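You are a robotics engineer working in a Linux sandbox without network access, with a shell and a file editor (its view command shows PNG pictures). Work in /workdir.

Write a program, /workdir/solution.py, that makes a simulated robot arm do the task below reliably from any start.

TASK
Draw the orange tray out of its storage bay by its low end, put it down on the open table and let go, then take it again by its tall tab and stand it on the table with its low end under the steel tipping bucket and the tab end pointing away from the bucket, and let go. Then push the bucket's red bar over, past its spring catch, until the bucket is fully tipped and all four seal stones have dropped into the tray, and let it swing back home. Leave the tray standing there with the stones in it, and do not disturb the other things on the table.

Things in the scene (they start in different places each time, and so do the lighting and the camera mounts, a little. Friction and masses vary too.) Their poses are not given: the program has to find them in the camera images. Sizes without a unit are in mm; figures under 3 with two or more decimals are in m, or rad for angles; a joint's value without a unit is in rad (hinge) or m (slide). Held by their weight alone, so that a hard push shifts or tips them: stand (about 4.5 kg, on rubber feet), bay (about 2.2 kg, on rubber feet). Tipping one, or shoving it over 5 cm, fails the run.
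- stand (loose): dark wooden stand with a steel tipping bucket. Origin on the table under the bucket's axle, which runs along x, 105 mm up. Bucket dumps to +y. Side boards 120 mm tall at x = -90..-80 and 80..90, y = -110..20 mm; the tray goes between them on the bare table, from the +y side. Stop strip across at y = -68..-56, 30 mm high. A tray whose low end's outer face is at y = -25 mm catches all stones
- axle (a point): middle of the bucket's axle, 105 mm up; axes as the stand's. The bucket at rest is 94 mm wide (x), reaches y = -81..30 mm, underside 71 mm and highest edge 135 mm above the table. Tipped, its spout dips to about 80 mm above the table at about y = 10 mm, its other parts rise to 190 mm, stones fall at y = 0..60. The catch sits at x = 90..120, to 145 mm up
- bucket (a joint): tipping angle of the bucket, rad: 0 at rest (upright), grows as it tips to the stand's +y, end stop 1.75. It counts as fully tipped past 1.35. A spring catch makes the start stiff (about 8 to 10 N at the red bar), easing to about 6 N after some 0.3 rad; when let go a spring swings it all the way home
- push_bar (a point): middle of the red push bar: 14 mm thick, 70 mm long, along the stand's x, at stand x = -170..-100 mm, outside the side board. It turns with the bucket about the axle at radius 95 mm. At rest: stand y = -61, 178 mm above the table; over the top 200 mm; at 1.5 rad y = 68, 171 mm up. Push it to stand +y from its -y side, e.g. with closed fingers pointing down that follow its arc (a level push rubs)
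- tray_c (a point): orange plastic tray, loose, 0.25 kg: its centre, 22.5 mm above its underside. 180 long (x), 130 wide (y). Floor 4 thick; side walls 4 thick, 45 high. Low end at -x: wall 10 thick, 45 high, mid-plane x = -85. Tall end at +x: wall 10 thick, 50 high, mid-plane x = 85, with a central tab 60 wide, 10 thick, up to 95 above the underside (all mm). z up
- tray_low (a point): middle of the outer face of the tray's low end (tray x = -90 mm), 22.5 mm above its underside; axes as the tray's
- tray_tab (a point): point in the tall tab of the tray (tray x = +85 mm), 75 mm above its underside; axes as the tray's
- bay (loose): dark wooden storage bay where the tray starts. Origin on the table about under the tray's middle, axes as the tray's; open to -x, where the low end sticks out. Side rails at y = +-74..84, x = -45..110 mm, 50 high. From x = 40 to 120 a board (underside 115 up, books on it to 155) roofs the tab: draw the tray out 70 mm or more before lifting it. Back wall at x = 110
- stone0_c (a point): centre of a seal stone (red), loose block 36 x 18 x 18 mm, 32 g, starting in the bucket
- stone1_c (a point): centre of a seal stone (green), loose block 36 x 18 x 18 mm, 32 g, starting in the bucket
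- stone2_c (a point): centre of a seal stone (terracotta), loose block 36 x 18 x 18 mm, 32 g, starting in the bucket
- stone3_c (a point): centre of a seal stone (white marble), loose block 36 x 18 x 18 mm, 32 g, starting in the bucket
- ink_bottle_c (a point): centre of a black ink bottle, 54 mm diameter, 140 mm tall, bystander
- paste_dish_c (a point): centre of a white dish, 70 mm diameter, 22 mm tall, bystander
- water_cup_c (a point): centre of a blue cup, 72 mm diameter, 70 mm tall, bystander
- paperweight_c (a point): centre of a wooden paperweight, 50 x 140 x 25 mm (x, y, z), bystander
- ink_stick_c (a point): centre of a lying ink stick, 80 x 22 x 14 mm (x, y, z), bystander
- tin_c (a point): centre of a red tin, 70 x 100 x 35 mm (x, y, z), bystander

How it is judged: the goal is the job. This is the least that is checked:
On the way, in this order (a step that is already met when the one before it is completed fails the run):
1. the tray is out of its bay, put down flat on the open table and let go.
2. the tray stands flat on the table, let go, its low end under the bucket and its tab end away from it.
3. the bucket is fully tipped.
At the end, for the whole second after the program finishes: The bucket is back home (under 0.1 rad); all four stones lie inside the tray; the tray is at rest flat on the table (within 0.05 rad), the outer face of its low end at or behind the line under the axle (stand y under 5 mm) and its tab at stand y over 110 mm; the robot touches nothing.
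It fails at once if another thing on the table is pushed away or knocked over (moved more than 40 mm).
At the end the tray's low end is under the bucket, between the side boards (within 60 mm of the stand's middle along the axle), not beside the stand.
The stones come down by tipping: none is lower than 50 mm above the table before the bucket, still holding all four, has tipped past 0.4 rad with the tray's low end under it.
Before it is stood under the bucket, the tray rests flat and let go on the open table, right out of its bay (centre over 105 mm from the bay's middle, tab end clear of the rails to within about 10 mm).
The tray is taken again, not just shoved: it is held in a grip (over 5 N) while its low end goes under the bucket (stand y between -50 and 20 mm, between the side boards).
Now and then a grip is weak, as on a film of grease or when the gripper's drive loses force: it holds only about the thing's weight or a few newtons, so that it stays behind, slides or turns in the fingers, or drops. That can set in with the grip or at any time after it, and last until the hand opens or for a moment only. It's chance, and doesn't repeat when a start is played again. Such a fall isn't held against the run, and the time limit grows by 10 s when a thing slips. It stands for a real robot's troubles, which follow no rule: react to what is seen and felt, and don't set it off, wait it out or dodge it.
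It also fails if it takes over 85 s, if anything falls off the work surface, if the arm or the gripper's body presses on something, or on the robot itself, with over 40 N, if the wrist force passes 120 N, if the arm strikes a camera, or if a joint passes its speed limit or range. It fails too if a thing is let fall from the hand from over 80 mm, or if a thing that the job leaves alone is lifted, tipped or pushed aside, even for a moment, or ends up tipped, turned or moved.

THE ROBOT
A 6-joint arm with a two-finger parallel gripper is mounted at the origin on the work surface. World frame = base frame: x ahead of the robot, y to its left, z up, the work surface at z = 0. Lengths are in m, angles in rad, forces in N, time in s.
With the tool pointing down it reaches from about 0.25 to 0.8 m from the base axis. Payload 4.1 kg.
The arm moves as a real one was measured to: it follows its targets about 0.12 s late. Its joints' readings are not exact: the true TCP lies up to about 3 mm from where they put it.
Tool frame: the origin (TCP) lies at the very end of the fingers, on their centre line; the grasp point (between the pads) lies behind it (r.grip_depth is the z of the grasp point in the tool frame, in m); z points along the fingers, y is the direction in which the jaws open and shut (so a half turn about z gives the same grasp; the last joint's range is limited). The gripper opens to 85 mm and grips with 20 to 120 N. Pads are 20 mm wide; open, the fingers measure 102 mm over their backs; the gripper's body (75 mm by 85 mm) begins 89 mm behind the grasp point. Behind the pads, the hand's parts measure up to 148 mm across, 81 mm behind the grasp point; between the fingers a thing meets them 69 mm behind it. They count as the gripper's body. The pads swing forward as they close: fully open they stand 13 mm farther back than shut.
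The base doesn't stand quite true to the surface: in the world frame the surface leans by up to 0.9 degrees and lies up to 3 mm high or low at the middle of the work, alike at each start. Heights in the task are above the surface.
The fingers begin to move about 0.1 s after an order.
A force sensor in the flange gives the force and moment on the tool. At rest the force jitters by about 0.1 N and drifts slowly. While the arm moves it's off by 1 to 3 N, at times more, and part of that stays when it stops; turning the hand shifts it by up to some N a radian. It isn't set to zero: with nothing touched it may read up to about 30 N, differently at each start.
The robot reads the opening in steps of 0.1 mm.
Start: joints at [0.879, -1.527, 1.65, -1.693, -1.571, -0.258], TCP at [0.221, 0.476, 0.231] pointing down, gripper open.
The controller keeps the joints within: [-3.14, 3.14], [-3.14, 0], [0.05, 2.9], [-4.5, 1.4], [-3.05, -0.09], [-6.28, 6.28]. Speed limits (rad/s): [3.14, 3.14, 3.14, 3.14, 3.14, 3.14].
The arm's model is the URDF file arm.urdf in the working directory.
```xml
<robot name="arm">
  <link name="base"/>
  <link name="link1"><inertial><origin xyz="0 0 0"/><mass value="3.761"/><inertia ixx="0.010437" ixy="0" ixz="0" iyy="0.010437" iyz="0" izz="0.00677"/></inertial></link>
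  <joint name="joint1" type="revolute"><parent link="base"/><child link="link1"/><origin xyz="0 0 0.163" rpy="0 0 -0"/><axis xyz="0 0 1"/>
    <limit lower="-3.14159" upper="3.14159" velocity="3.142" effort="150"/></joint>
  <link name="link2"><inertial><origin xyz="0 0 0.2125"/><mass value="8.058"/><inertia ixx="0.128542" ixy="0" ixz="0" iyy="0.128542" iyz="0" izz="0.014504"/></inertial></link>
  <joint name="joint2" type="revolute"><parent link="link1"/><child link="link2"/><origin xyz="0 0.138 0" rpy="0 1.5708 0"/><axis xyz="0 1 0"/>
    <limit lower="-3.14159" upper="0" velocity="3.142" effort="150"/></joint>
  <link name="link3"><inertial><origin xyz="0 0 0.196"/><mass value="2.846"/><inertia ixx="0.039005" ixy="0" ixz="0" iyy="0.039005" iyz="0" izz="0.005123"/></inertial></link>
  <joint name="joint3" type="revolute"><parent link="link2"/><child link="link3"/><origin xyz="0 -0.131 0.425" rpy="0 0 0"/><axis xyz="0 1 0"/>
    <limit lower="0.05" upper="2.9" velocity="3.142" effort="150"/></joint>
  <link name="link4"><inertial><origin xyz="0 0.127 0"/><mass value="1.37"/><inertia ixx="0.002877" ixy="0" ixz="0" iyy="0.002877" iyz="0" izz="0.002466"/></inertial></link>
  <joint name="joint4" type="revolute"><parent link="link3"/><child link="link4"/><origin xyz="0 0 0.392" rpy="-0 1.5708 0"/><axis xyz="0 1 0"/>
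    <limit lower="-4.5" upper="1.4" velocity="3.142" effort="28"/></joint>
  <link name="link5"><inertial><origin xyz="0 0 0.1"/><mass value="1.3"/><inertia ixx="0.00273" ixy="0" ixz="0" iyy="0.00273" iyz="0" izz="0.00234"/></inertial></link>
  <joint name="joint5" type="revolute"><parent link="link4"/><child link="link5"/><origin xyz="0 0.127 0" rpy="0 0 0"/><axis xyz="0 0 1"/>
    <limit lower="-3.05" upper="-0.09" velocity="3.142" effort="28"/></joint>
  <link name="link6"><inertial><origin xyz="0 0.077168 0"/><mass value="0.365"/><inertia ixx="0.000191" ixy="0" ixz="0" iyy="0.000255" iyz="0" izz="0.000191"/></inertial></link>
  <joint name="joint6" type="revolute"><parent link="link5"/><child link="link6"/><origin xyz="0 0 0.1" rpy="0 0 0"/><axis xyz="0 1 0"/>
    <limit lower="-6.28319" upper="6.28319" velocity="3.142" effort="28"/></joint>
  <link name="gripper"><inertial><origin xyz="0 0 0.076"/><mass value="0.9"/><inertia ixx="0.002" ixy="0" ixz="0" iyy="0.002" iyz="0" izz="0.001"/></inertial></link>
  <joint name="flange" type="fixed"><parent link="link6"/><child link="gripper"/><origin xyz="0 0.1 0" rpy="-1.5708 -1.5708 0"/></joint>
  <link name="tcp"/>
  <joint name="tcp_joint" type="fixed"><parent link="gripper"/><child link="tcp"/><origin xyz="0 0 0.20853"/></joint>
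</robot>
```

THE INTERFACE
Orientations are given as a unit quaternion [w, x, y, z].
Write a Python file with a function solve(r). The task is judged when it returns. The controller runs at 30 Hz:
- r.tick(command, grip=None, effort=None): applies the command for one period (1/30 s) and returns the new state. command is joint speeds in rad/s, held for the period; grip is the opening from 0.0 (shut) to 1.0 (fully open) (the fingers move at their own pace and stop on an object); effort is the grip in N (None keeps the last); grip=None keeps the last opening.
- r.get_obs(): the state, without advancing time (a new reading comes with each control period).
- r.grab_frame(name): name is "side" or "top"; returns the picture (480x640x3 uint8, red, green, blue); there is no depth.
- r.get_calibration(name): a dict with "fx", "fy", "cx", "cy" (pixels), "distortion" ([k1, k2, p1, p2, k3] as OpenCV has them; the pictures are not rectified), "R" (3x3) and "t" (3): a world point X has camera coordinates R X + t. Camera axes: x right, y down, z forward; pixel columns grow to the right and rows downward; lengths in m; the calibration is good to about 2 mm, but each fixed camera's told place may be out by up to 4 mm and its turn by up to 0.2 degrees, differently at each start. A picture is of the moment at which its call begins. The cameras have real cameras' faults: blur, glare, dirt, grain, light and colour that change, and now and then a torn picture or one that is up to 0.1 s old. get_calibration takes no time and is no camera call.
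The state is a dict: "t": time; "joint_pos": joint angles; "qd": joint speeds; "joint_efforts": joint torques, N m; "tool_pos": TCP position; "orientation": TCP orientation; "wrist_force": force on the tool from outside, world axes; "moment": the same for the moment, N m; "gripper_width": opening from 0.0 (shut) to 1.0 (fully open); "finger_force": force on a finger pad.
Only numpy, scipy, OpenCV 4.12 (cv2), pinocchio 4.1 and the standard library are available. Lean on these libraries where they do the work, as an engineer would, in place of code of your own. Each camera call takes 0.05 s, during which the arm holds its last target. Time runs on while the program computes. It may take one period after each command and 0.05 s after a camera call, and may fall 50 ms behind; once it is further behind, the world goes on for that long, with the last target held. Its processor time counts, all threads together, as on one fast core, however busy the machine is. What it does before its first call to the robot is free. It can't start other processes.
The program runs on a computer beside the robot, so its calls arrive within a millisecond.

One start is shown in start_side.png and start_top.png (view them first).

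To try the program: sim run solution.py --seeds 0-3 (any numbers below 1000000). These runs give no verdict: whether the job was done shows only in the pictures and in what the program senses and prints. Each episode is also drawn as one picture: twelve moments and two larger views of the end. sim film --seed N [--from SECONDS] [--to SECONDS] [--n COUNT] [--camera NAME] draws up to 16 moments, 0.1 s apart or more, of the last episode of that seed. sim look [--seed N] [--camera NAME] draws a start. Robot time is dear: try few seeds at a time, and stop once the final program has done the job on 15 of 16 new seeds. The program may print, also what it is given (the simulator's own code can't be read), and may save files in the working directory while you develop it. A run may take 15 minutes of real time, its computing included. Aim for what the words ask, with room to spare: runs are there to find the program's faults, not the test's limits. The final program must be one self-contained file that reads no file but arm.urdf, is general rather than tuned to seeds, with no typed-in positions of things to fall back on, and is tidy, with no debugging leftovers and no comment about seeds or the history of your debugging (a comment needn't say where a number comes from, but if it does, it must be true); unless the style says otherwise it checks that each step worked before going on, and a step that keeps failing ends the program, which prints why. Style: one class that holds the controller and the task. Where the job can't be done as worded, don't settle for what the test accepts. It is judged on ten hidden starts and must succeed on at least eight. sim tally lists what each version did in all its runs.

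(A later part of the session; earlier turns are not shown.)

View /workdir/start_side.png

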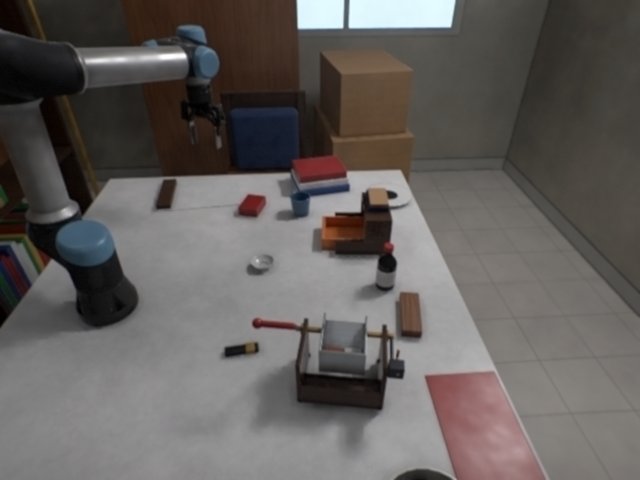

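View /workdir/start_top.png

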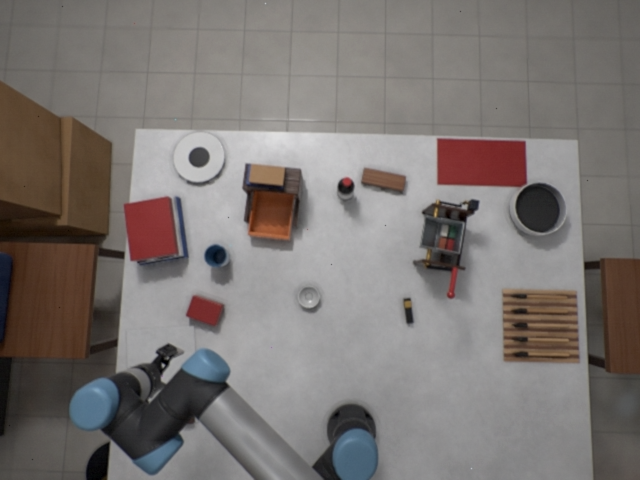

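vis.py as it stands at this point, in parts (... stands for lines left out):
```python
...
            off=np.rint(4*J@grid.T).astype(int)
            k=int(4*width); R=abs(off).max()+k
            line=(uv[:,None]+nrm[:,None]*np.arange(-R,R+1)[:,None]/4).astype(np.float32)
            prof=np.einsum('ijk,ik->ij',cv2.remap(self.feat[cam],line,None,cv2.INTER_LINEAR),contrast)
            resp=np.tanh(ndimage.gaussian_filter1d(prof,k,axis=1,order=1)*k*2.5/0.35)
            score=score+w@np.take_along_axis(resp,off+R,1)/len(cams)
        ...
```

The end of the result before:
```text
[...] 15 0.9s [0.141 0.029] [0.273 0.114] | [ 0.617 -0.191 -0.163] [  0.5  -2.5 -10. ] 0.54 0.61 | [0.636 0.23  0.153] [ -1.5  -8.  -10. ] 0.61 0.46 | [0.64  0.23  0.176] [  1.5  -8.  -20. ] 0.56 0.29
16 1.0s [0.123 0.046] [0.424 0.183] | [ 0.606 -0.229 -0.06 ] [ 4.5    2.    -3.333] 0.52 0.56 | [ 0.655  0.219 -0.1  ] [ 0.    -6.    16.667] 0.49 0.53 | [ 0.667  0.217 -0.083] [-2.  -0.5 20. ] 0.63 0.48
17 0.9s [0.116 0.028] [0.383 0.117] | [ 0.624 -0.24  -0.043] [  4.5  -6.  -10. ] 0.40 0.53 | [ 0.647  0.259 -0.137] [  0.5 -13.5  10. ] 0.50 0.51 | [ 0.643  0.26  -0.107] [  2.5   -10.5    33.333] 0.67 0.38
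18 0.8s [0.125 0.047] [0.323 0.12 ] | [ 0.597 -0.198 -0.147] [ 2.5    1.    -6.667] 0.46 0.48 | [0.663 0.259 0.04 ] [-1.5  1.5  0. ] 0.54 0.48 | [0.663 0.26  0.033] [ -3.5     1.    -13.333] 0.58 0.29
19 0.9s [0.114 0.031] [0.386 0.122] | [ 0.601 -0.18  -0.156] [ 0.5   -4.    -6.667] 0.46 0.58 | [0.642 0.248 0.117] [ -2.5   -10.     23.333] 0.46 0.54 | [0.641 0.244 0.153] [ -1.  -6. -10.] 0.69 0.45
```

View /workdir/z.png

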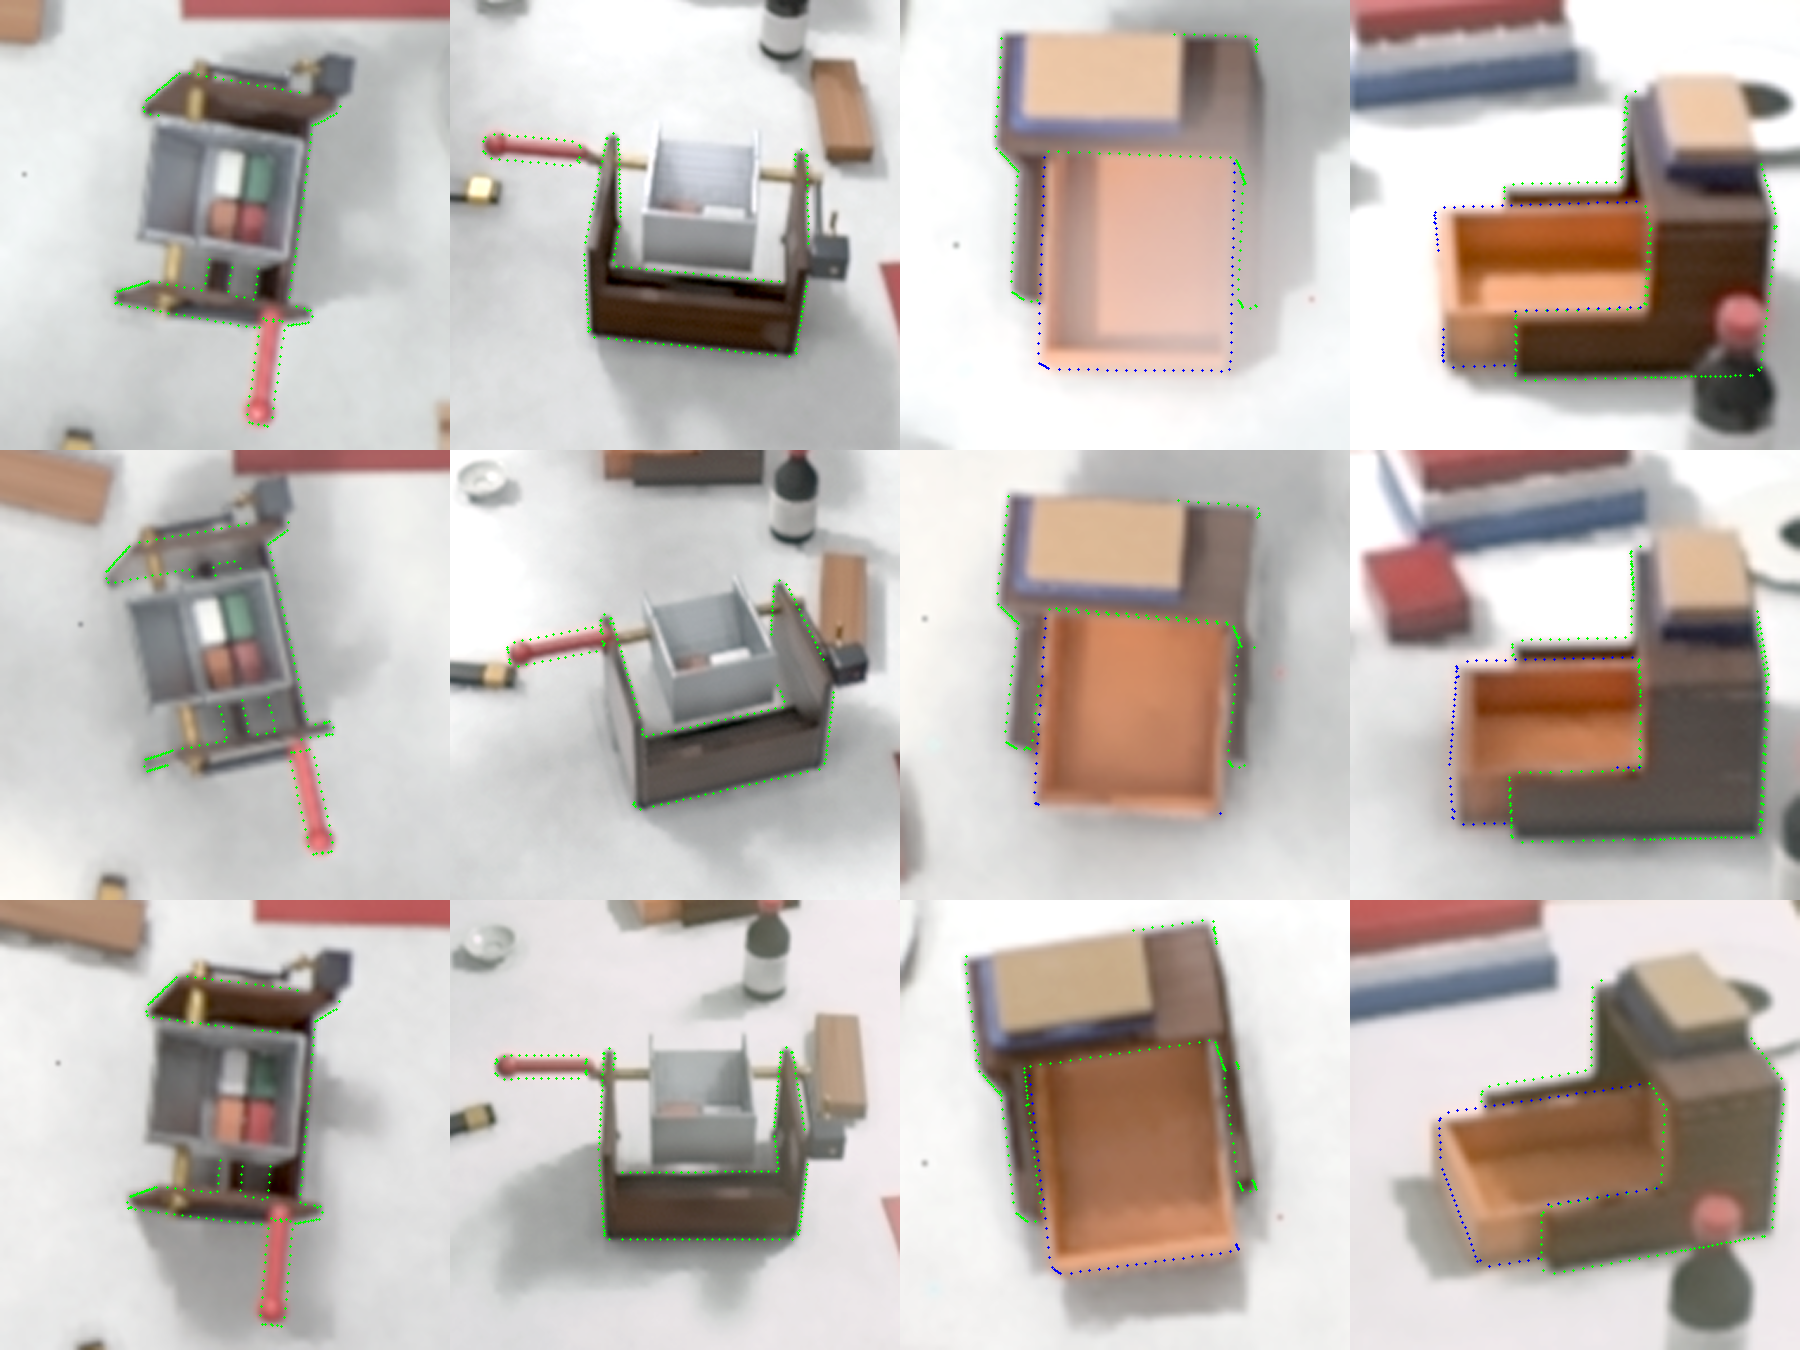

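```bash
cd /workdir; cat > solution.py <<'E'
"""Draw the tray out of its bay, stand it under the tipping bucket and tip the stones into it.

Things are found by fitting box models to the edges in both cameras' pictures. The tray's way
over the table is planned on a height map of what was seen. Moves near things are guarded by
the wrist sensor, and each step is checked in new pictures and repeated if it did not work.
A pose is (x, y, yaw) on the table; a hand pose is (x, y, z, yaw) with the fingers pointing down.
"""
import itertools

import cv2
import numpy as np
import pinocchio as pin
from scipy import ndimage, sparse
from scipy.sparse.csgraph import dijkstra

# How a surface differs from the bare table: (darker, warmer in colour); nan where that varies.
WOOD, WARM, GREY, ANY = (1, 0), (np.nan, 1), (np.nan, 0), (np.nan, np.nan)


def boxes(*rows):
    """Rows of (x0, x1, y0, y1, z0, z1 in mm, surface) as an array in m."""
    return np.array([[*(np.array(row[:6]) / 1000), *row[6]] for row in rows])


def rot(yaw):
    return pin.rpy.rpyToMatrix(0.0, 0.0, float(yaw))


def wrap(angle, period=2 * np.pi):
    return (angle + period / 2) % period - period / 2


def to_world(pose, points):
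    return np.asarray(points, float) @ rot(pose[2]).T + [pose[0], pose[1], 0]


def to_local(pose, points):
    return (np.asarray(points, float) - [pose[0], pose[1], 0]) @ rot(pose[2])


def compose(frame, pose):
    """A pose given in a frame, in the world."""
    return np.array([*to_world(frame, [pose[0], pose[1], 0])[:2], frame[2] + pose[2]])


def relative(frame, pose):
    """A pose given in the world, in a frame."""
    return np.array([*to_local(frame, [pose[0], pose[1], 0])[:2], wrap(pose[2] - frame[2])])


def corners(box):
    return np.array(list(itertools.product(*box[:6].reshape(3, 2))))


TRAY = boxes((-90, 90, -65, 65, 0, 45, WARM), (80, 90, -65, 65, 0, 50, WARM),
             (80, 90, -30, 30, 0, 95, WARM))
BAY = boxes((-45, 110, 74, 84, 0, 50, WOOD), (-45, 110, -84, -74, 0, 50, WOOD),
            (40, 120, 74, 84, 0, 115, WOOD), (40, 120, -84, -74, 0, 115, WOOD),
            (110, 120, -84, 84, 0, 115, WOOD), (40, 120, -84, 84, 115, 125, WOOD),
            (50, 115, -30, 75, 125, 155, ANY))
BAR = boxes((-178, -100, -68, -54, 171, 185, WARM))
STAND = np.vstack([BAR, boxes(
    (-90, -80, -110, 20, 0, 120, WOOD), (80, 90, -110, 20, 0, 120, WOOD),
    (-80, 80, -110, -100, 0, 60, WOOD), (-80, 80, -68, -56, 0, 30, WOOD),
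    (-47, 47, -81, 30, 71, 135, GREY), (90, 120, -115, -85, 110, 145, GREY))])
FINGERS, HAND = boxes((-30, 30, -14, 14, 0, 100, ANY), (-74, 74, -38, 38, 100, 200, ANY))
LOW_END, TAB = np.array([-0.085, 0, 0.017]), np.array([0.085, 0, 0.057])  # fingertips on the tray
UNDER_BUCKET = np.array([0, 0.063, np.pi / 2])  # the tray's goal in the stand's frame
AXLE_HEIGHT, BAR_RADIUS, BAR_X, BAR_REST = 0.105, 0.095, -0.137, np.arctan2(-61, 73)

CELL = 0.004  # of the maps of the table
GRID = np.dstack(np.meshgrid(np.arange(0.1, 0.92, CELL), np.arange(-0.7, 0.7, CELL), indexing="ij"))
RANGE = np.linalg.norm(GRID, axis=2)
IN_REACH = (RANGE > 0.25) & (RANGE < 0.85)

DT = 1 / 30
CAMERAS = ("top", "side")
TRAVEL_HEIGHT = 0.25
HALF_OPEN, GRIP_FORCE, STROKE = 0.5, 50, 0.085
TRIES = 4


class Failure(Exception):
    """The job can't go on."""


class Setback(Exception):
    """A step went wrong and may be tried again."""


class TrayTask:
    def __init__(self, robot):
        self.model = pin.buildModelFromUrdf("arm.urdf")
        self.data = self.model.createData()
        self.tcp = self.model.getFrameId("tcp")
        self.robot = robot
        self.cal = {cam: robot.get_calibration(cam) for cam in CAMERAS}
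        self.obs = robot.get_obs()
        self.q = np.array(self.obs["joint_pos"])
        jaws = self.forward(self.q).rotation[:, 1]
        self.hand = np.array([*self.obs["tool_pos"], np.arctan2(jaws[1], jaws[0])])
        self.park = self.hand.copy()  # the arm starts clear of both cameras' views
        self.wrenches = [self.read_wrench()]
        self.rgb, self.features = {}, {}
        self.stand = self.bay = self.tray = self.heights = None

    # ---- Arm ----

    def forward(self, q):
        pin.framesForwardKinematics(self.model, self.data, q)
        return self.data.oMf[self.tcp]

    def inverse(self, hand):
        """Joint angles for a hand pose, whose yaw is the direction in which the jaws open."""
        goal = rot(hand[3]) @ np.array([[0, 1, 0], [1, 0, 0], [0, 0, -1]])
        q = self.q
        for _ in range(10):
            now = self.forward(q)
            error = np.r_[hand[:3] - now.translation, pin.log3(goal @ now.rotation.T)]
            if np.linalg.norm(error) < 1e-6:
                if np.all(q > self.model.lowerPositionLimit) and np.all(q < self.model.upperPositionLimit):
                    return q
                break
            jacobian = pin.computeFrameJacobian(self.model, self.data, q, self.tcp, pin.LOCAL_WORLD_ALIGNED)
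            q = q + np.linalg.solve(jacobian, error)
        raise Failure(f"the arm can't reach {hand[:3].round(3)}")

    def read_wrench(self):
        return np.r_[self.obs["wrist_force"], self.obs["moment"]]

    def wrench(self, periods=1):
        return np.mean(self.wrenches[-periods:], axis=0)

    def step(self, hand, grip=None):
        speed = (self.inverse(hand) - self.q) / DT
        speed /= max(1.0, np.abs(speed).max() / 2.5)
        self.obs = self.robot.tick(speed, grip, GRIP_FORCE)
        self.q, self.hand = self.q + speed * DT, np.array(hand)
        self.wrenches.append(self.read_wrench())

    def hold(self, seconds, grip=None):
        for _ in range(round(seconds / DT)):
            self.step(self.hand, grip)

    def halt(self):
        """Stop where the arm is, rather than where its target has run ahead to."""
        self.step(np.r_[self.obs["tool_pos"], self.hand[3]])
        self.hold(0.2)

    def follow(self, path, speed, guard=None, grip=None):
        """Go through hand poses at up to `speed`, easing in and out. A guard may raise a Setback."""
        path = np.vstack([self.hand, path])
        along = np.r_[0, np.cumsum(np.linalg.norm(np.diff(path, axis=0) * [1, 1, 1, 0.2], axis=1))]
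        ramp = np.sin(np.linspace(0, np.pi / 2, 13)[1:-1]) ** 2
        pace = np.r_[ramp, np.ones(max(0, int(np.ceil(along[-1] / speed / DT)) - len(ramp))), ramp[::-1]]
        for s in np.cumsum(pace) / pace.sum() * along[-1]:
            self.step(np.array([np.interp(s, along, column) for column in path.T]), grip)
            if guard:
                guard()

    def force_guard(self, limit, what):
        zero = self.wrench(4)[:3]

        def guard():
            if np.linalg.norm(self.wrench(2)[:3] - zero) > limit:
                self.halt()
                raise Setback(what)
        return guard

    def creep(self, direction, distance, speed, force):
        """Go slowly until something pushes back with `force`; tells whether it did."""
        zero = self.wrench(4)[:3]
        for _ in range(int(distance / speed / DT)):
            self.step(self.hand + np.r_[direction, 0] * speed * DT)
            if (zero - self.wrench()[:3]) @ direction > force:
                self.halt()
                return True
        return False

    def travel(self, goal, grip=None):
        """Go to a hand pose, up and over everything on the table, with the least turn of the hand."""
        goal = np.r_[goal[:3], self.hand[3] + wrap(goal[3] - self.hand[3], np.pi)]
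        above = [np.r_[p[:2], max(p[2], TRAVEL_HEIGHT), p[3]] for p in (self.hand, goal)]
        for point, speed, opening in ((above[0], 0.3, None), (above[1], 0.5, grip), (goal, 0.3, grip)):
            if np.linalg.norm(point - self.hand) > 1e-4:
                self.follow([point], speed, grip=opening)
        self.hold(0.25)

    # ---- Sight ----

    def project(self, cam, points):
        c = self.cal[cam]
        p = points @ c["R"].T + c["t"]
        x, y = p[..., 0] / p[..., 2], p[..., 1] / p[..., 2]
        k1, k2, p1, p2, k3 = c["distortion"]
        r2 = x * x + y * y
        gain = 1 + r2 * (k1 + r2 * (k2 + r2 * k3))
        u = c["fx"] * (x * gain + 2 * p1 * x * y + p2 * (r2 + 2 * x * x)) + c["cx"]
        v = c["fy"] * (y * gain + 2 * p2 * x * y + p1 * (r2 + 2 * y * y)) + c["cy"]
        return np.stack([u, v], axis=-1).astype(np.float32)

    def eye(self, cam):
        return -self.cal[cam]["R"].T @ self.cal[cam]["t"]

    def sample(self, cam, image, points):
        return cv2.remap(image, self.project(cam, points), None, cv2.INTER_LINEAR,
                         borderMode=cv2.BORDER_REPLICATE)

    def plan_view(self, cam, image, height):
        """The image as a map of the level plane at a height."""
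        return self.sample(cam, image, np.dstack([GRID, np.full(RANGE.shape, height)]))

    def take_pictures(self):
        """Park, and take the median of three frames per camera, scaled to make the table white."""
        if np.linalg.norm(self.hand[:3] - self.park[:3]) > 1e-3:
            self.travel(self.park)
        frames = [{cam: self.robot.grab_frame(cam) for cam in CAMERAS} for _ in range(3)]
        for cam in CAMERAS:
            image = np.median([f[cam] for f in frames], axis=0).astype(np.float32)
            image /= np.median(self.plan_view(cam, image, 0)[IN_REACH], axis=0)
            self.rgb[cam] = image
            self.features[cam] = image @ np.float32([[-1 / 3, 1.5], [-1 / 3, -0.75], [-1 / 3, -0.75]])

    def cast(self, cam, points, scene):
        """What the rays through points meet first: its depth (1 at the point) and its surface."""
        depth, surface = np.full(len(points), np.inf), np.zeros((len(points), 2))
        for model, pose in scene:
            eye = to_local(pose, self.eye(cam))
            rays = (to_local(pose, points) - eye)[:, None]
            t0, t1 = (model[:, 0:6:2] - eye) / rays, (model[:, 1:6:2] - eye) / rays
            near = np.minimum(t0, t1).max(axis=2)
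            near[near > np.maximum(t0, t1).min(axis=2)] = np.inf
            hit = near.min(axis=1) < depth
            depth[hit], surface[hit] = near.min(axis=1)[hit], model[near.argmin(axis=1)[hit], 6:]
        return depth, surface

    def visible_edges(self, cam, model, pose, others):
        """Points on a model's visible edges, with normals in the image, contrasts and weights."""
        points, along = [], []
        for box, axis in itertools.product(model, range(3)):
            ticks = list(box[:6].reshape(3, 2))
            ticks[axis] = np.linspace(*ticks[axis], int(np.ptp(ticks[axis]) / 0.007) + 2)[1:-1]
            points.append(np.stack(np.meshgrid(*ticks), axis=-1).reshape(-1, 3))
            along.append(np.tile(np.eye(3)[axis], (len(points[-1]), 1)))
        points, along = to_world(pose, np.vstack(points)), np.vstack(along) @ rot(pose[2]).T
        across = np.cross(along, points - self.eye(cam))
        across *= 2e-4 / np.linalg.norm(across, axis=1, keepdims=True)
        scene = [(model, pose), *others]
        (depth_a, a), (depth_b, b) = (self.cast(cam, points + s * across, scene) for s in (1, -1))
        contrast = np.nan_to_num(a - b)
        keep = contrast.any(axis=1) & (np.minimum(depth_a, depth_b) > 0.98)
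        points, along, across = points[keep], along[keep], across[keep]
        pixels = self.project(cam, points)
        normals = (self.project(cam, points + 0.005 * along) - pixels)[:, ::-1] * [1, -1]
        length = np.linalg.norm(normals, axis=1)
        side = np.sign(np.sum(normals * (self.project(cam, points + 10 * across) - pixels), axis=1))
        return points, normals * (side / length)[:, None], contrast[keep], length / length.sum()

    def match(self, cams, model, pose, others, shift, turn, blur):
        """The pose within +-shift and +-turn whose edges fit the pictures best, and its score."""
        moves = np.array(list(itertools.product(np.linspace(-1, 1, 13), repeat=3))) * [shift, shift, turn]
        score = np.zeros(len(moves))
        for cam in cams:
            points, normals, contrast, weights = self.visible_edges(cam, model, pose, others)
            if not len(points):
                continue
            pixels, local = self.project(cam, points), to_local(pose, points)
            slope = [np.sum(normals * (self.project(cam, to_world(pose + d, local)) - pixels), axis=1) / 0.002
                     for d in 0.002 * np.eye(3)]
            offsets = np.rint(4 * moves @ slope).astype(int).T  # in quarter pixels
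            reach = np.abs(offsets).max() + int(12 * blur)
            lines = pixels[:, None] + normals[:, None] * np.arange(-reach, reach + 1)[:, None] / 4
            profiles = cv2.remap(self.features[cam], lines.astype(np.float32), None, cv2.INTER_LINEAR)
            steps = ndimage.gaussian_filter1d(np.einsum("ijk,ik->ij", profiles, contrast), 4 * blur, order=1)
            score += weights @ np.take_along_axis(np.tanh(28 * blur * steps), offsets + reach, axis=1)
        return pose + moves[score.argmax()], score.max() / len(cams)

    def best_guess(self, model, guesses, others=()):
        fits = [self.match(CAMERAS, model, guess, others, 0.03, 0.2, 2.0) for guess in guesses]
        return max(fits, key=lambda fit: fit[1])[0]

    def fit(self, name, model, pose, others=()):
        """Refine a pose in each camera on its own, as their calibrations differ, and blend the two."""
        pose, _ = self.match(CAMERAS, model, pose, others, 0.015, 0.12, 1.5)
        fits = []
        for cam in CAMERAS:
            near, _ = self.match([cam], model, pose, others, 0.012, 0.06, 1.0)
            fits.append(self.match([cam], model, near, others, 0.003, 0.02, 0.75))
        (top, top_score), (side, side_score) = fits
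        if top_score + side_score < 0.5:
            raise Setback(f"can't make out the {name}")
        share = np.array([0.4, 0.15, 0.35]) * min(1.5, max(side_score, 0) / max(top_score, 0.01))
        return top + share * (side - top)

    @staticmethod
    def peak(score):
        return GRID[np.unravel_index(np.argmax(score * IN_REACH), score.shape)]

    def small_red(self, height):
        """Map of where both cameras see something small and red at a height."""
        maps = []
        for cam in CAMERAS:
            r, g, b = cv2.split(self.plan_view(cam, self.rgb[cam], height))
            maps.append(cv2.morphologyEx(np.maximum(r - g - np.abs(g - b), 0), cv2.MORPH_TOPHAT, np.ones((11, 11))))
        return maps

    def orange_spot(self):
        maps = []
        for cam in CAMERAS:
            r, g, b = cv2.split(self.plan_view(cam, self.rgb[cam], 0.03))
            maps.append(cv2.GaussianBlur(np.clip(r - g, 0, np.maximum(3 * (g - b), 0)), (0, 0), 8))
        return self.peak(maps[0] * maps[1])

    def survey(self):
        """Find the stand by its red bar, the bay by the orange tray in it, and all else."""
        self.take_pictures()
        yaws = np.arange(-8, 8) * np.pi / 8
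        bar = self.peak(np.minimum(*(cv2.GaussianBlur(m, (0, 0), 4) for m in self.small_red(0.178))))
        guess = self.best_guess(STAND, [compose([*bar, yaw], [0.14, 0.061, 0]) for yaw in yaws])
        self.stand = self.fit("stand", STAND, guess)
        spot = self.orange_spot()
        guess = self.best_guess(np.vstack([BAY, TRAY]), [compose([*spot, yaw], [0.025, 0, 0]) for yaw in yaws])
        self.bay = self.fit("bay", BAY, guess, [(TRAY, guess)])
        self.tray = self.fit("tray", TRAY, guess, [(BAY, self.bay)])
        self.map_bystanders()

    def find_tray(self):
        """Look for the tray where it is thought to be, and where it is most orange."""
        self.take_pictures()
        others = [(BAY, self.bay), (STAND, self.stand)]
        spot = self.orange_spot()
        guesses = [self.tray] + [np.r_[spot, self.tray[2] + turn] for turn in np.linspace(-0.8, 0.8, 5)]
        self.tray = self.fit("tray", TRAY, self.best_guess(TRAY, guesses, others), others)

    @staticmethod
    def paint(canvas, points, value, origin=GRID[0, 0]):
        """Fill the convex hull of points on a map whose first cell lies at origin."""
        cells = np.rint((points[:, :2] - origin) / CELL * 16).astype(np.int32)
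        cv2.fillConvexPoly(canvas, cv2.convexHull(cells[:, ::-1].copy()), value, shift=4)

    def unknown_things(self):
        """Map of dark or coloured things other than stand, bay and tray, and of where those hide the table."""
        eye, hidden = self.eye("top"), np.zeros(RANGE.shape, np.uint8)
        for model, pose in ((STAND, self.stand), (BAY, self.bay), (TRAY, self.tray)):
            points = to_world(pose, np.vstack([corners(box) for box in model]))
            self.paint(hidden, eye + (points - eye) * eye[2] / (eye[2] - points[:, 2:]), 1)
        hidden = ndimage.binary_dilation(hidden, iterations=4)
        view = cv2.GaussianBlur(self.plan_view("top", self.rgb["top"], 0), (0, 0), 0.8)
        table = cv2.morphologyEx(view.mean(axis=2), cv2.MORPH_CLOSE, np.ones((15, 15)))
        marked = (view.mean(axis=2) < 0.45 * table) | (np.ptp(view, axis=2) > 0.25 * view.max(axis=2))
        return ndimage.binary_opening(marked & ~hidden, np.ones((3, 3))), hidden

    def map_bystanders(self):
        """Heights of what stands on the table: the dish and the bottle as such, all else as tall as the cup."""
        things, hidden = self.unknown_things()
        u, v = np.mgrid[-12:13, -12:13] * CELL
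        ring = np.exp(-((np.hypot(u, v) - 0.032) / 0.005) ** 2 - 2j * np.arctan2(v, u))
        rims, caps, bodies = 0, [], []
        for cam, red in zip(CAMERAS, self.small_red(0.132)):
            du, dv = np.gradient(self.plan_view(cam, self.rgb[cam], 0.02).mean(axis=2))
            edges = (du + 1j * dv) ** 2 / (du ** 2 + dv ** 2 + 0.015 ** 2)
            rims = rims + ndimage.correlate(edges.real, ring.real) - ndimage.correlate(edges.imag, ring.imag)
            caps.append(cv2.GaussianBlur(red, (0, 0), 2.5))
            bodies.append(cv2.GaussianBlur(self.plan_view(cam, self.rgb[cam], 0.1).mean(axis=2), (0, 0), 2))
        dish = self.peak(rims * (ndimage.distance_transform_edt(~(things | hidden)) * CELL > 0.025))
        bottle = self.peak(np.minimum(*caps) * np.clip(1 - np.maximum(*bodies), 0, 1) * ~hidden)
        self.heights = np.float32(0.07) * things
        self.heights[np.linalg.norm(GRID - dish, axis=2) < 0.038] = 0.022
        self.heights[np.linalg.norm(GRID - bottle, axis=2) < 0.029] = 0.14

    def stones_in_bucket(self):
        """Whether anything coloured, or much brighter than the steel, shows on the bucket's floor."""
        x, y = np.meshgrid(np.arange(-0.034, 0.035, 0.002), np.arange(-0.066, -0.015, 0.002))
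        floor = self.sample("top", self.rgb["top"], to_world(self.stand, np.dstack([x, y, np.full_like(x, 0.088)])))
        floor = cv2.blur(floor, (5, 5))
        odd = floor - np.median(floor, axis=(0, 1))
        return np.ptp(odd, axis=2).max() > 0.15 or odd.mean(axis=2).max() > 0.3

    # ---- Planning ----

    def clearances(self, frame, extent, yaws, lift, grasps):
        """Room around the held tray for each yaw and each place within extent, all in a frame.

        The tray is `lift` above the table, and the hand is on it at any of `grasps`.
        """
        origin = extent[0] - 40 * CELL
        axes = [np.arange(lo, hi + 40 * CELL, CELL) for lo, hi in zip(origin, extent[1])]
        x, y = np.meshgrid(*axes, indexing="ij")
        cells = (to_world(frame, np.dstack([x, y, 0 * x]))[..., :2] - GRID[0, 0]) / CELL
        tops = ndimage.map_coordinates(self.heights, cells.transpose(2, 0, 1), order=0, cval=1.0)
        parts = [corners(TRAY[0])] + [corners(part) + grasp for grasp in grasps for part in (FINGERS, HAND)]
        room = np.full((len(yaws), *x.shape), np.inf, np.float32)
        for part in parts:
            bottom, top = part[:, 2].min() + lift - 0.008, part[:, 2].max() + lift + 0.008
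            blocked = (tops > max(bottom, 0)).astype(np.uint8)
            for model, pose in ((STAND, self.stand), (BAY, self.bay)):
                for box in model[(model[:, 5] > bottom) & (model[:, 4] < top)]:
                    self.paint(blocked, to_local(frame, to_world(pose, corners(box))), 1, origin)
            for layer, yaw in zip(room, yaws):
                shape = np.zeros((91, 91), np.float32)
                self.paint(shape, part @ rot(yaw).T, 1, np.full(2, -45 * CELL))
                free = cv2.filter2D(blocked.astype(np.float32), -1, shape, borderType=cv2.BORDER_CONSTANT) < 0.5
                np.minimum(layer, cv2.distanceTransform(free.astype(np.uint8), cv2.DIST_L2, 5) * CELL, out=layer)
        return room[:, 40:-40:2, 40:-40:2]

    def plan(self, frame, start, goal, lift, grasp, open_table):
        """Tray poses from start to goal that keep clear of things, or None.

        The search lattice goes through the pose `frame`, which is the tighter of the two ends.
        With open_table it ends at a roomy place near the goal where the tray can be taken either way.
        """
        ends = np.array([relative(frame, start), relative(frame, goal)])
        pitch, margin = np.array([2 * CELL, 2 * CELL, 0.1]), np.array([0.1, 0.1, 0.3])
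        low = np.floor((ends.min(axis=0) - margin) / pitch) * pitch
        high = ends.max(axis=0) + margin
        space = frame, (low[:2], high[:2]), np.arange(low[2], high[2], pitch[2])
        room = self.clearances(*space, lift, [grasp]).transpose(1, 2, 0)
        floor_room = self.clearances(*space, 0, [LOW_END, TAB]).transpose(1, 2, 0) if open_table else room
        cost = (1 + 20 * np.clip(1 - room / 0.04, 0, 1) ** 2 + 6 * np.clip(1 - floor_room / 0.02, 0, 1)
                + 1000 * (room == 0))
        index = np.arange(cost.size).reshape(cost.shape)
        poses = low + np.indices(cost.shape).reshape(3, -1).T * pitch
        metric = np.array([1, 1, 0.1])
        links = []
        for move in ((1, 0, 0), (0, 1, 0), (0, 0, 1), (1, 1, 0), (1, -1, 0), (1, 0, 1), (1, 0, -1), (0, 1, 1), (0, 1, -1)):
            a, b = (tuple(slice(max(0, s * m), n + min(0, s * m)) for m, n in zip(move, cost.shape)) for s in (1, -1))
            length = np.linalg.norm(move * pitch * metric)
            links.append([((cost[a] + cost[b]) * length / 2).ravel(), index[a].ravel(), index[b].ravel()])
        weights, rows, columns = (np.concatenate(column) for column in zip(*links))
        graph = sparse.csr_matrix((weights, (rows, columns)), shape=(cost.size, cost.size))
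        from_start, from_goal = (np.linalg.norm((poses - end) * metric, axis=1) for end in ends)
        total, before = dijkstra(graph, directed=False, indices=from_start.argmin(), return_predecessors=True)
        last = from_goal.argmin()
        if open_table:
            last = np.argmin(0.05 * total + from_goal + 20 * np.clip(0.028 - floor_room.ravel(), 0, 1))
            ends[1] = poses[last]
        nodes = [last]
        while before[nodes[-1]] >= 0:
            nodes.append(before[nodes[-1]])
        nodes.reverse()
        if floor_room.ravel()[last] == 0 or np.any(room.ravel()[nodes[3:]] == 0):
            return None
        path = np.vstack([ends[0], poses[nodes[1:-1]], ends[1]])
        path = ndimage.gaussian_filter1d(np.pad(path, ((6, 6), (0, 0)), "edge"), 1.5, axis=0, mode="nearest")
        path = np.array([compose(frame, pose) for pose in path])
        return path + [0, 0, start[2] - path[0, 2]]

    # ---- Handling the tray ----

    def gripped(self):
        return 0.005 < self.obs["gripper_width"] * STROKE < 0.016

    def take(self, grasp):
        point = to_world(self.tray, grasp)
        self.travel(np.r_[point + [0, 0, 0.055], self.tray[2]], HALF_OPEN)
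        self.follow([np.r_[point, self.hand[3]]], 0.05, self.force_guard(8, "the fingers landed on something"))
        self.hold(0.2)
        self.hold(0.7, grip=0.0)
        if not self.gripped():
            raise Setback("the fingers did not close on the tray's wall")

    def carry(self, path, lifts, grasp, speed):
        """Move the held tray through poses and heights, minding the grip and the force."""
        turn = self.hand[3] - self.tray[2]
        hands = [np.r_[to_world(pose, grasp + [0, 0, lift]), pose[2] + turn]
                 for pose, lift in zip(path, np.broadcast_to(lifts, len(path)))]
        bump = self.force_guard(12, "the tray ran into something")

        def guard():
            self.tray = compose([*self.hand[:2], self.hand[3] - turn], [-grasp[0], 0, 0])
            if not self.gripped() or self.obs["finger_force"] < 8:
                self.halt()
                raise Setback("the tray slipped")
            bump()
        self.follow(hands, speed, guard)
        self.hold(0.25)
        guard()

    def put_down(self, grasp):
        """Lower the tray, if it is still in the fingers, until the table bears it, and let go."""
        down = np.array([0, 0, -1])
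        if self.gripped() and not self.creep(down, self.hand[2] - grasp[2] - 0.006, 0.02, 5):
            self.creep(down, self.hand[2] - grasp[2] + 0.007, 0.006, 4)
        self.hold(0.5, grip=HALF_OPEN)
        self.follow([self.hand + [0, 0, 0.05, 0]], 0.12)

    # ---- The task ----

    def draw_out(self):
        """Take the tray by its low end, out of the bay and onto the open table before the stand."""
        in_bay = relative(self.bay, self.tray)
        goal = compose(self.stand, UNDER_BUCKET + [0, 0.15, 0])
        # Keep low and leave by the bay's mouth; if that way is barred, go over the rails.
        for draw, lift in ((0.148, 0.036), (0.09, 0.064)):
            route, lifts = [self.tray], [lift]
            if in_bay[0] > -draw and abs(in_bay[1]) < 0.03:
                xs = np.linspace(in_bay[0], -draw, 20)
                straight = np.clip((in_bay[0] - xs) / 0.05, 0, 1)
                route = [compose(self.bay, [x, *in_bay[1:] * (1 - s)]) for x, s in zip(xs, straight)]
                lifts = list(np.interp(-xs, [0.07, min(draw, 0.11)], [0.008, lift]))
            path = self.plan(route[-1], route[-1], goal, lift, LOW_END, open_table=True)
            if path is not None:
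                break
        else:
            raise Setback("there is no free way from the bay to the open table")
        self.tray[2] = route[0][2]
        try:
            self.take(LOW_END)
            self.carry(route[:1], lifts[0], LOW_END, 0.04)
            self.carry([*route, *path], lifts + [lift] * len(path), LOW_END, 0.13)
        finally:
            self.put_down(LOW_END)
        self.find_tray()
        if np.linalg.norm(self.tray[:2] - path[-1, :2]) > 0.03:
            raise Setback("the tray is not where it was put down")

    def check_placed(self):
        x, y, yaw = relative(compose(self.stand, UNDER_BUCKET), self.tray)
        if abs(x) > 0.013 or abs(y) > 0.018 or abs(yaw) > 0.12:
            raise Setback("the tray does not stand right under the bucket")

    def place(self):
        """Take the tray by its tab and stand it with its low end under the bucket."""
        goal, lift = compose(self.stand, UNDER_BUCKET), 0.01
        path = self.plan(goal, self.tray, goal, lift, TAB, open_table=False)
        if path is None:
            raise Setback("there is no free way to the stand")
        try:
            self.take(TAB)
            self.carry(path[:1], lift, TAB, 0.04)
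            self.carry(path, lift, TAB, 0.07)
        finally:
            self.put_down(TAB)
        self.find_tray()
        self.check_placed()

    def at_bar(self, angle, ahead):
        """Hand pose with the shut fingers' edge against the bar of a bucket tipped by angle."""
        y, z = BAR_RADIUS * np.sin(BAR_REST + angle), AXLE_HEIGHT + BAR_RADIUS * np.cos(BAR_REST + angle)
        yaw = self.hand[3] + wrap(self.stand[2] - self.hand[3], np.pi)
        return np.r_[to_world(self.stand, [BAR_X, y - 0.018 + ahead, z - 0.018]), yaw]

    def tip(self):
        """Feel for the bar, push it along its arc, and give way to the spring on the way back."""
        push = rot(self.stand[2])[:, 1]
        self.travel(self.at_bar(0, -0.018) + [0, 0, 0.045, 0], grip=0.0)
        self.follow([self.at_bar(0, -0.018)], 0.06, self.force_guard(8, "the fingers landed on the bar"))
        self.hold(0.3)
        zero, jam = self.wrench(4)[:3], self.force_guard(22, "the bucket is stuck")
        if not self.creep(push, 0.036, 0.012, 3):
            raise Setback("the fingers did not meet the bar")
        ahead = (self.hand - self.at_bar(0, 0))[:3] @ push
        arc = np.array([self.at_bar(angle, ahead) for angle in np.linspace(0, 1.58, 60)])
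        try:
            self.follow(arc, 0.04, jam)
            self.hold(1.0)
            if (zero - self.wrench(6)[:3]) @ push < 1.5:
                raise Setback("the bar slipped off the fingers")
        finally:
            reached = np.linalg.norm(arc - self.hand, axis=1).argmin()
            self.follow([*arc[reached::-1], self.at_bar(0, ahead - 0.015)], 0.08)
        self.find_tray()
        if self.match(CAMERAS, BAR, self.stand, [], 0.008, 0.02, 1.0)[1] < 0.2:
            raise Setback("the bucket has not swung home")
        if self.stones_in_bucket():
            raise Setback("a stone is still in the bucket")

    def attempt(self, step, recover=None):
        for tried in range(TRIES):
            try:
                if tried and recover:
                    recover()
                return step()
            except Setback as setback:
                print(f"{step.__name__}: {setback}")
        raise Failure(f"{step.__name__} failed {TRIES} times")

    def run(self):
        try:
            self.attempt(self.survey)
            self.attempt(self.draw_out, self.find_tray)
            self.attempt(self.place, self.find_tray)
            self.attempt(self.tip)
            self.check_placed()
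            print("Done: the bucket is empty and home, and the tray stands under it.")
        except (Failure, Setback) as reason:
            print(f"Stopped: {reason}.")


def solve(r):
    TrayTask(r).run()
E
cat > tp.py <<'E'
from u import load
from solution import *
import time,sys
np.set_printoptions(precision=3,suppress=True,linewidth=200)
class R:
    def __init__(s,d): s.d=d;s.i=0
    def get_calibration(s,n): return s.d[n+'_cal']
    def get_obs(s): return s.d['obs']
    def grab_frame(s,n): s.i+=1; return s.d[n][(s.i//2)%len(s.d[n])]
class T(TrayTask):
    def take(s,g): pass
    def put_down(s,g): pass
    def find_tray(s): pass
    def carry(s,path,l,g,sp): s.paths.append(np.array(path)); s.tray=np.array(path[-1]); s.l.append(np.max(l))
ims=[]
for s in range(20):
    v=T(R(load(s)));v.paths=[];v.l=[];t=time.process_time();v.survey();t1=time.process_time()
    try: v.draw_out();t2=time.process_time();st=relative(v.stand,v.tray);v.place()
    except Setback as e: print(e)
    print(s,'%.1f %.1f %.1f'%(t1-t,t2-t1,time.process_time()-t2),v.stand,v.bay,st,v.l,v.stones_in_bucket(),'%.2f'%v.match(CAMERAS, BAR, v.stand, [], 0.008, 0.02, 1.0)[1])
    im=(np.clip(v.plan_view('top',v.rgb['top'],0)[...,::-1]*.8,0,1)*255).astype(np.uint8);im=cv2.resize(im,None,fx=2,fy=2)
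    H=cv2.resize(v.heights,None,fx=2,fy=2,interpolation=0)
    for h,c in ((.022,(255,0,0)),(.07,(0,255,255)),(.14,(255,0,255))):
        cv2.drawContours(im,cv2.findContours((abs(H-h)<.001).astype(np.uint8),1,1)[0],-1,c,1)
    for P,c in zip(v.paths[1::2],((0,160,0),(0,0,255))):
        for p in list(P[::9])+[P[-1]]:
            cv2.polylines(im,[cv2.convexHull(((to_world(p,corners(TRAY[0]))[:,:2]-GRID[0,0])/CELL*2)[:,::-1].astype(np.int32))],True,c)
    ims.append(im[::-1,::-1][20:350,80:530])
cv2.imwrite('z.png',np.vstack([np.hstack(ims[i:i+4]) for i in range(0,20,4)]))
E
OMP_NUM_THREADS=1 python tp.py
```

View /workdir/z.png

```text
0 1.1 0.4 0.0 [ 0.617 -0.238 -0.185] [ 0.672  0.248 -0.038] [-0.04   0.22   1.747] [np.float64(0.008), np.float64(0.036), np.float64(0.01), np.float64(0.01)] True 0.67
1 1.0 0.4 0.0 [ 0.608 -0.177  0.152] [ 0.62   0.243 -0.105] [-0.037  0.22   1.543] [np.float64(0.008), np.float64(0.036), np.float64(0.01), np.float64(0.01)] True 0.61
2 0.9 0.4 0.1 [ 0.593 -0.237 -0.153] [ 0.682  0.26  -0.133] [-0.018  0.224  1.719] [np.float64(0.008), np.float64(0.036), np.float64(0.01), np.float64(0.01)] True 0.50
3 1.0 0.5 0.0 [ 0.576 -0.239  0.039] [ 0.63   0.253 -0.09 ] [0.003 0.225 1.571] [np.float64(0.008), np.float64(0.036), np.float64(0.01), np.float64(0.01)] True 0.58
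4 1.0 0.4 0.1 [ 0.634 -0.219 -0.158] [0.675 0.275 0.016] [-0.058  0.222  1.773] [np.float64(0.008), np.float64(0.036), np.float64(0.01), np.float64(0.01)] True 0.68
5 1.0 0.4 0.1 [ 0.625 -0.194 -0.081] [ 0.638  0.245 -0.175] [-0.072  0.218  1.806] [np.float64(0.008), np.float64(0.036), np.float64(0.01), np.float64(0.01)] True 0.61
6 1.1 0.4 0.0 [ 0.607 -0.233 -0.05 ] [ 0.613  0.223 -0.029] [0.001 0.224 1.621] [np.float64(0.008), np.float64(0.036), np.float64(0.01), np.float64(0.01)] True 0.60
7 0.9 0.3 0.0 [ 0.612 -0.188 -0.098] [0.676 0.264 0.17 ] [-0.037  0.225  1.568] [np.float64(0.008), np.float64(0.036), np.float64(0.01), np.float64(0.01)] True 0.59
8 1.0 0.5 0.0 [ 0.593 -0.182  0.101] [0.628 0.249 0.043] [-0.009  0.222  1.643] [np.float64(0.008), np.float64(0.036), np.float64(0.01), np.float64(0.01)] True 0.63
9 1.0 0.4 0.0 [ 0.632 -0.237  0.084] [0.633 0.26  0.082] [-0.002  0.223  1.598] [np.float64(0.008), np.float64(0.036), np.float64(0.01), np.float64(0.01)] True 0.53
10 1.0 0.4 0.0 [ 0.636 -0.243 -0.13 ] [0.621 0.265 0.126] [-0.047  0.229  1.756] [np.float64(0.008), np.float64(0.036), np.float64(0.01), np.float64(0.01)] True 0.49
11 1.0 0.4 0.1 [ 0.578 -0.219 -0.176] [0.656 0.246 0.014] [-0.011  0.226  1.69 ] [np.float64(0.008), np.float64(0.036), np.float64(0.01), np.float64(0.01)] True 0.48
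12 1.1 0.5 0.0 [ 0.584 -0.181 -0.117] [ 0.64   0.279 -0.14 ] [-0.016  0.224  1.577] [np.float64(0.008), np.float64(0.036), np.float64(0.01), np.float64(0.01)] True 0.70
13 1.1 0.4 0.1 [ 0.63  -0.19  -0.093] [ 0.646  0.22  -0.001] [-0.054  0.183  0.892] [np.float64(0.008), np.float64(0.036), np.float64(0.01), np.float64(0.01)] True 0.57
14 1.0 0.5 0.0 [ 0.626 -0.229  0.126] [ 0.623  0.258 -0.09 ] [-0.004  0.219  1.584] [np.float64(0.008), np.float64(0.036), np.float64(0.01), np.float64(0.01)] True 0.65
15 1.1 0.3 0.1 [ 0.618 -0.192 -0.169] [0.636 0.228 0.153] [-0.072  0.184  1.022] [np.float64(0.008), np.float64(0.036), np.float64(0.01), np.float64(0.01)] True 0.66
16 1.1 0.4 0.0 [ 0.607 -0.229 -0.059] [ 0.655  0.218 -0.093] [-0.023  0.219  1.566] [np.float64(0.008), np.float64(0.036), np.float64(0.01), np.float64(0.01)] True 0.56
17 1.1 0.5 0.1 [ 0.626 -0.242 -0.052] [ 0.647  0.257 -0.144] [-0.018  0.228  1.708] [np.float64(0.008), np.float64(0.036), np.float64(0.01), np.float64(0.01)] True 0.55
18 1.0 0.4 0.1 [ 0.597 -0.198 -0.15 ] [0.662 0.259 0.037] [-0.012  0.224  1.687] [np.float64(0.008), np.float64(0.036), np.float64(0.01), np.float64(0.01)] True 0.57
19 1.1 0.4 0.1 [ 0.601 -0.18  -0.157] [0.64  0.246 0.137] [-0.07   0.197  1.093] [np.float64(0.008), np.float64(0.036), np.float64(0.01), np.float64(0.01)] True 0.62
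```

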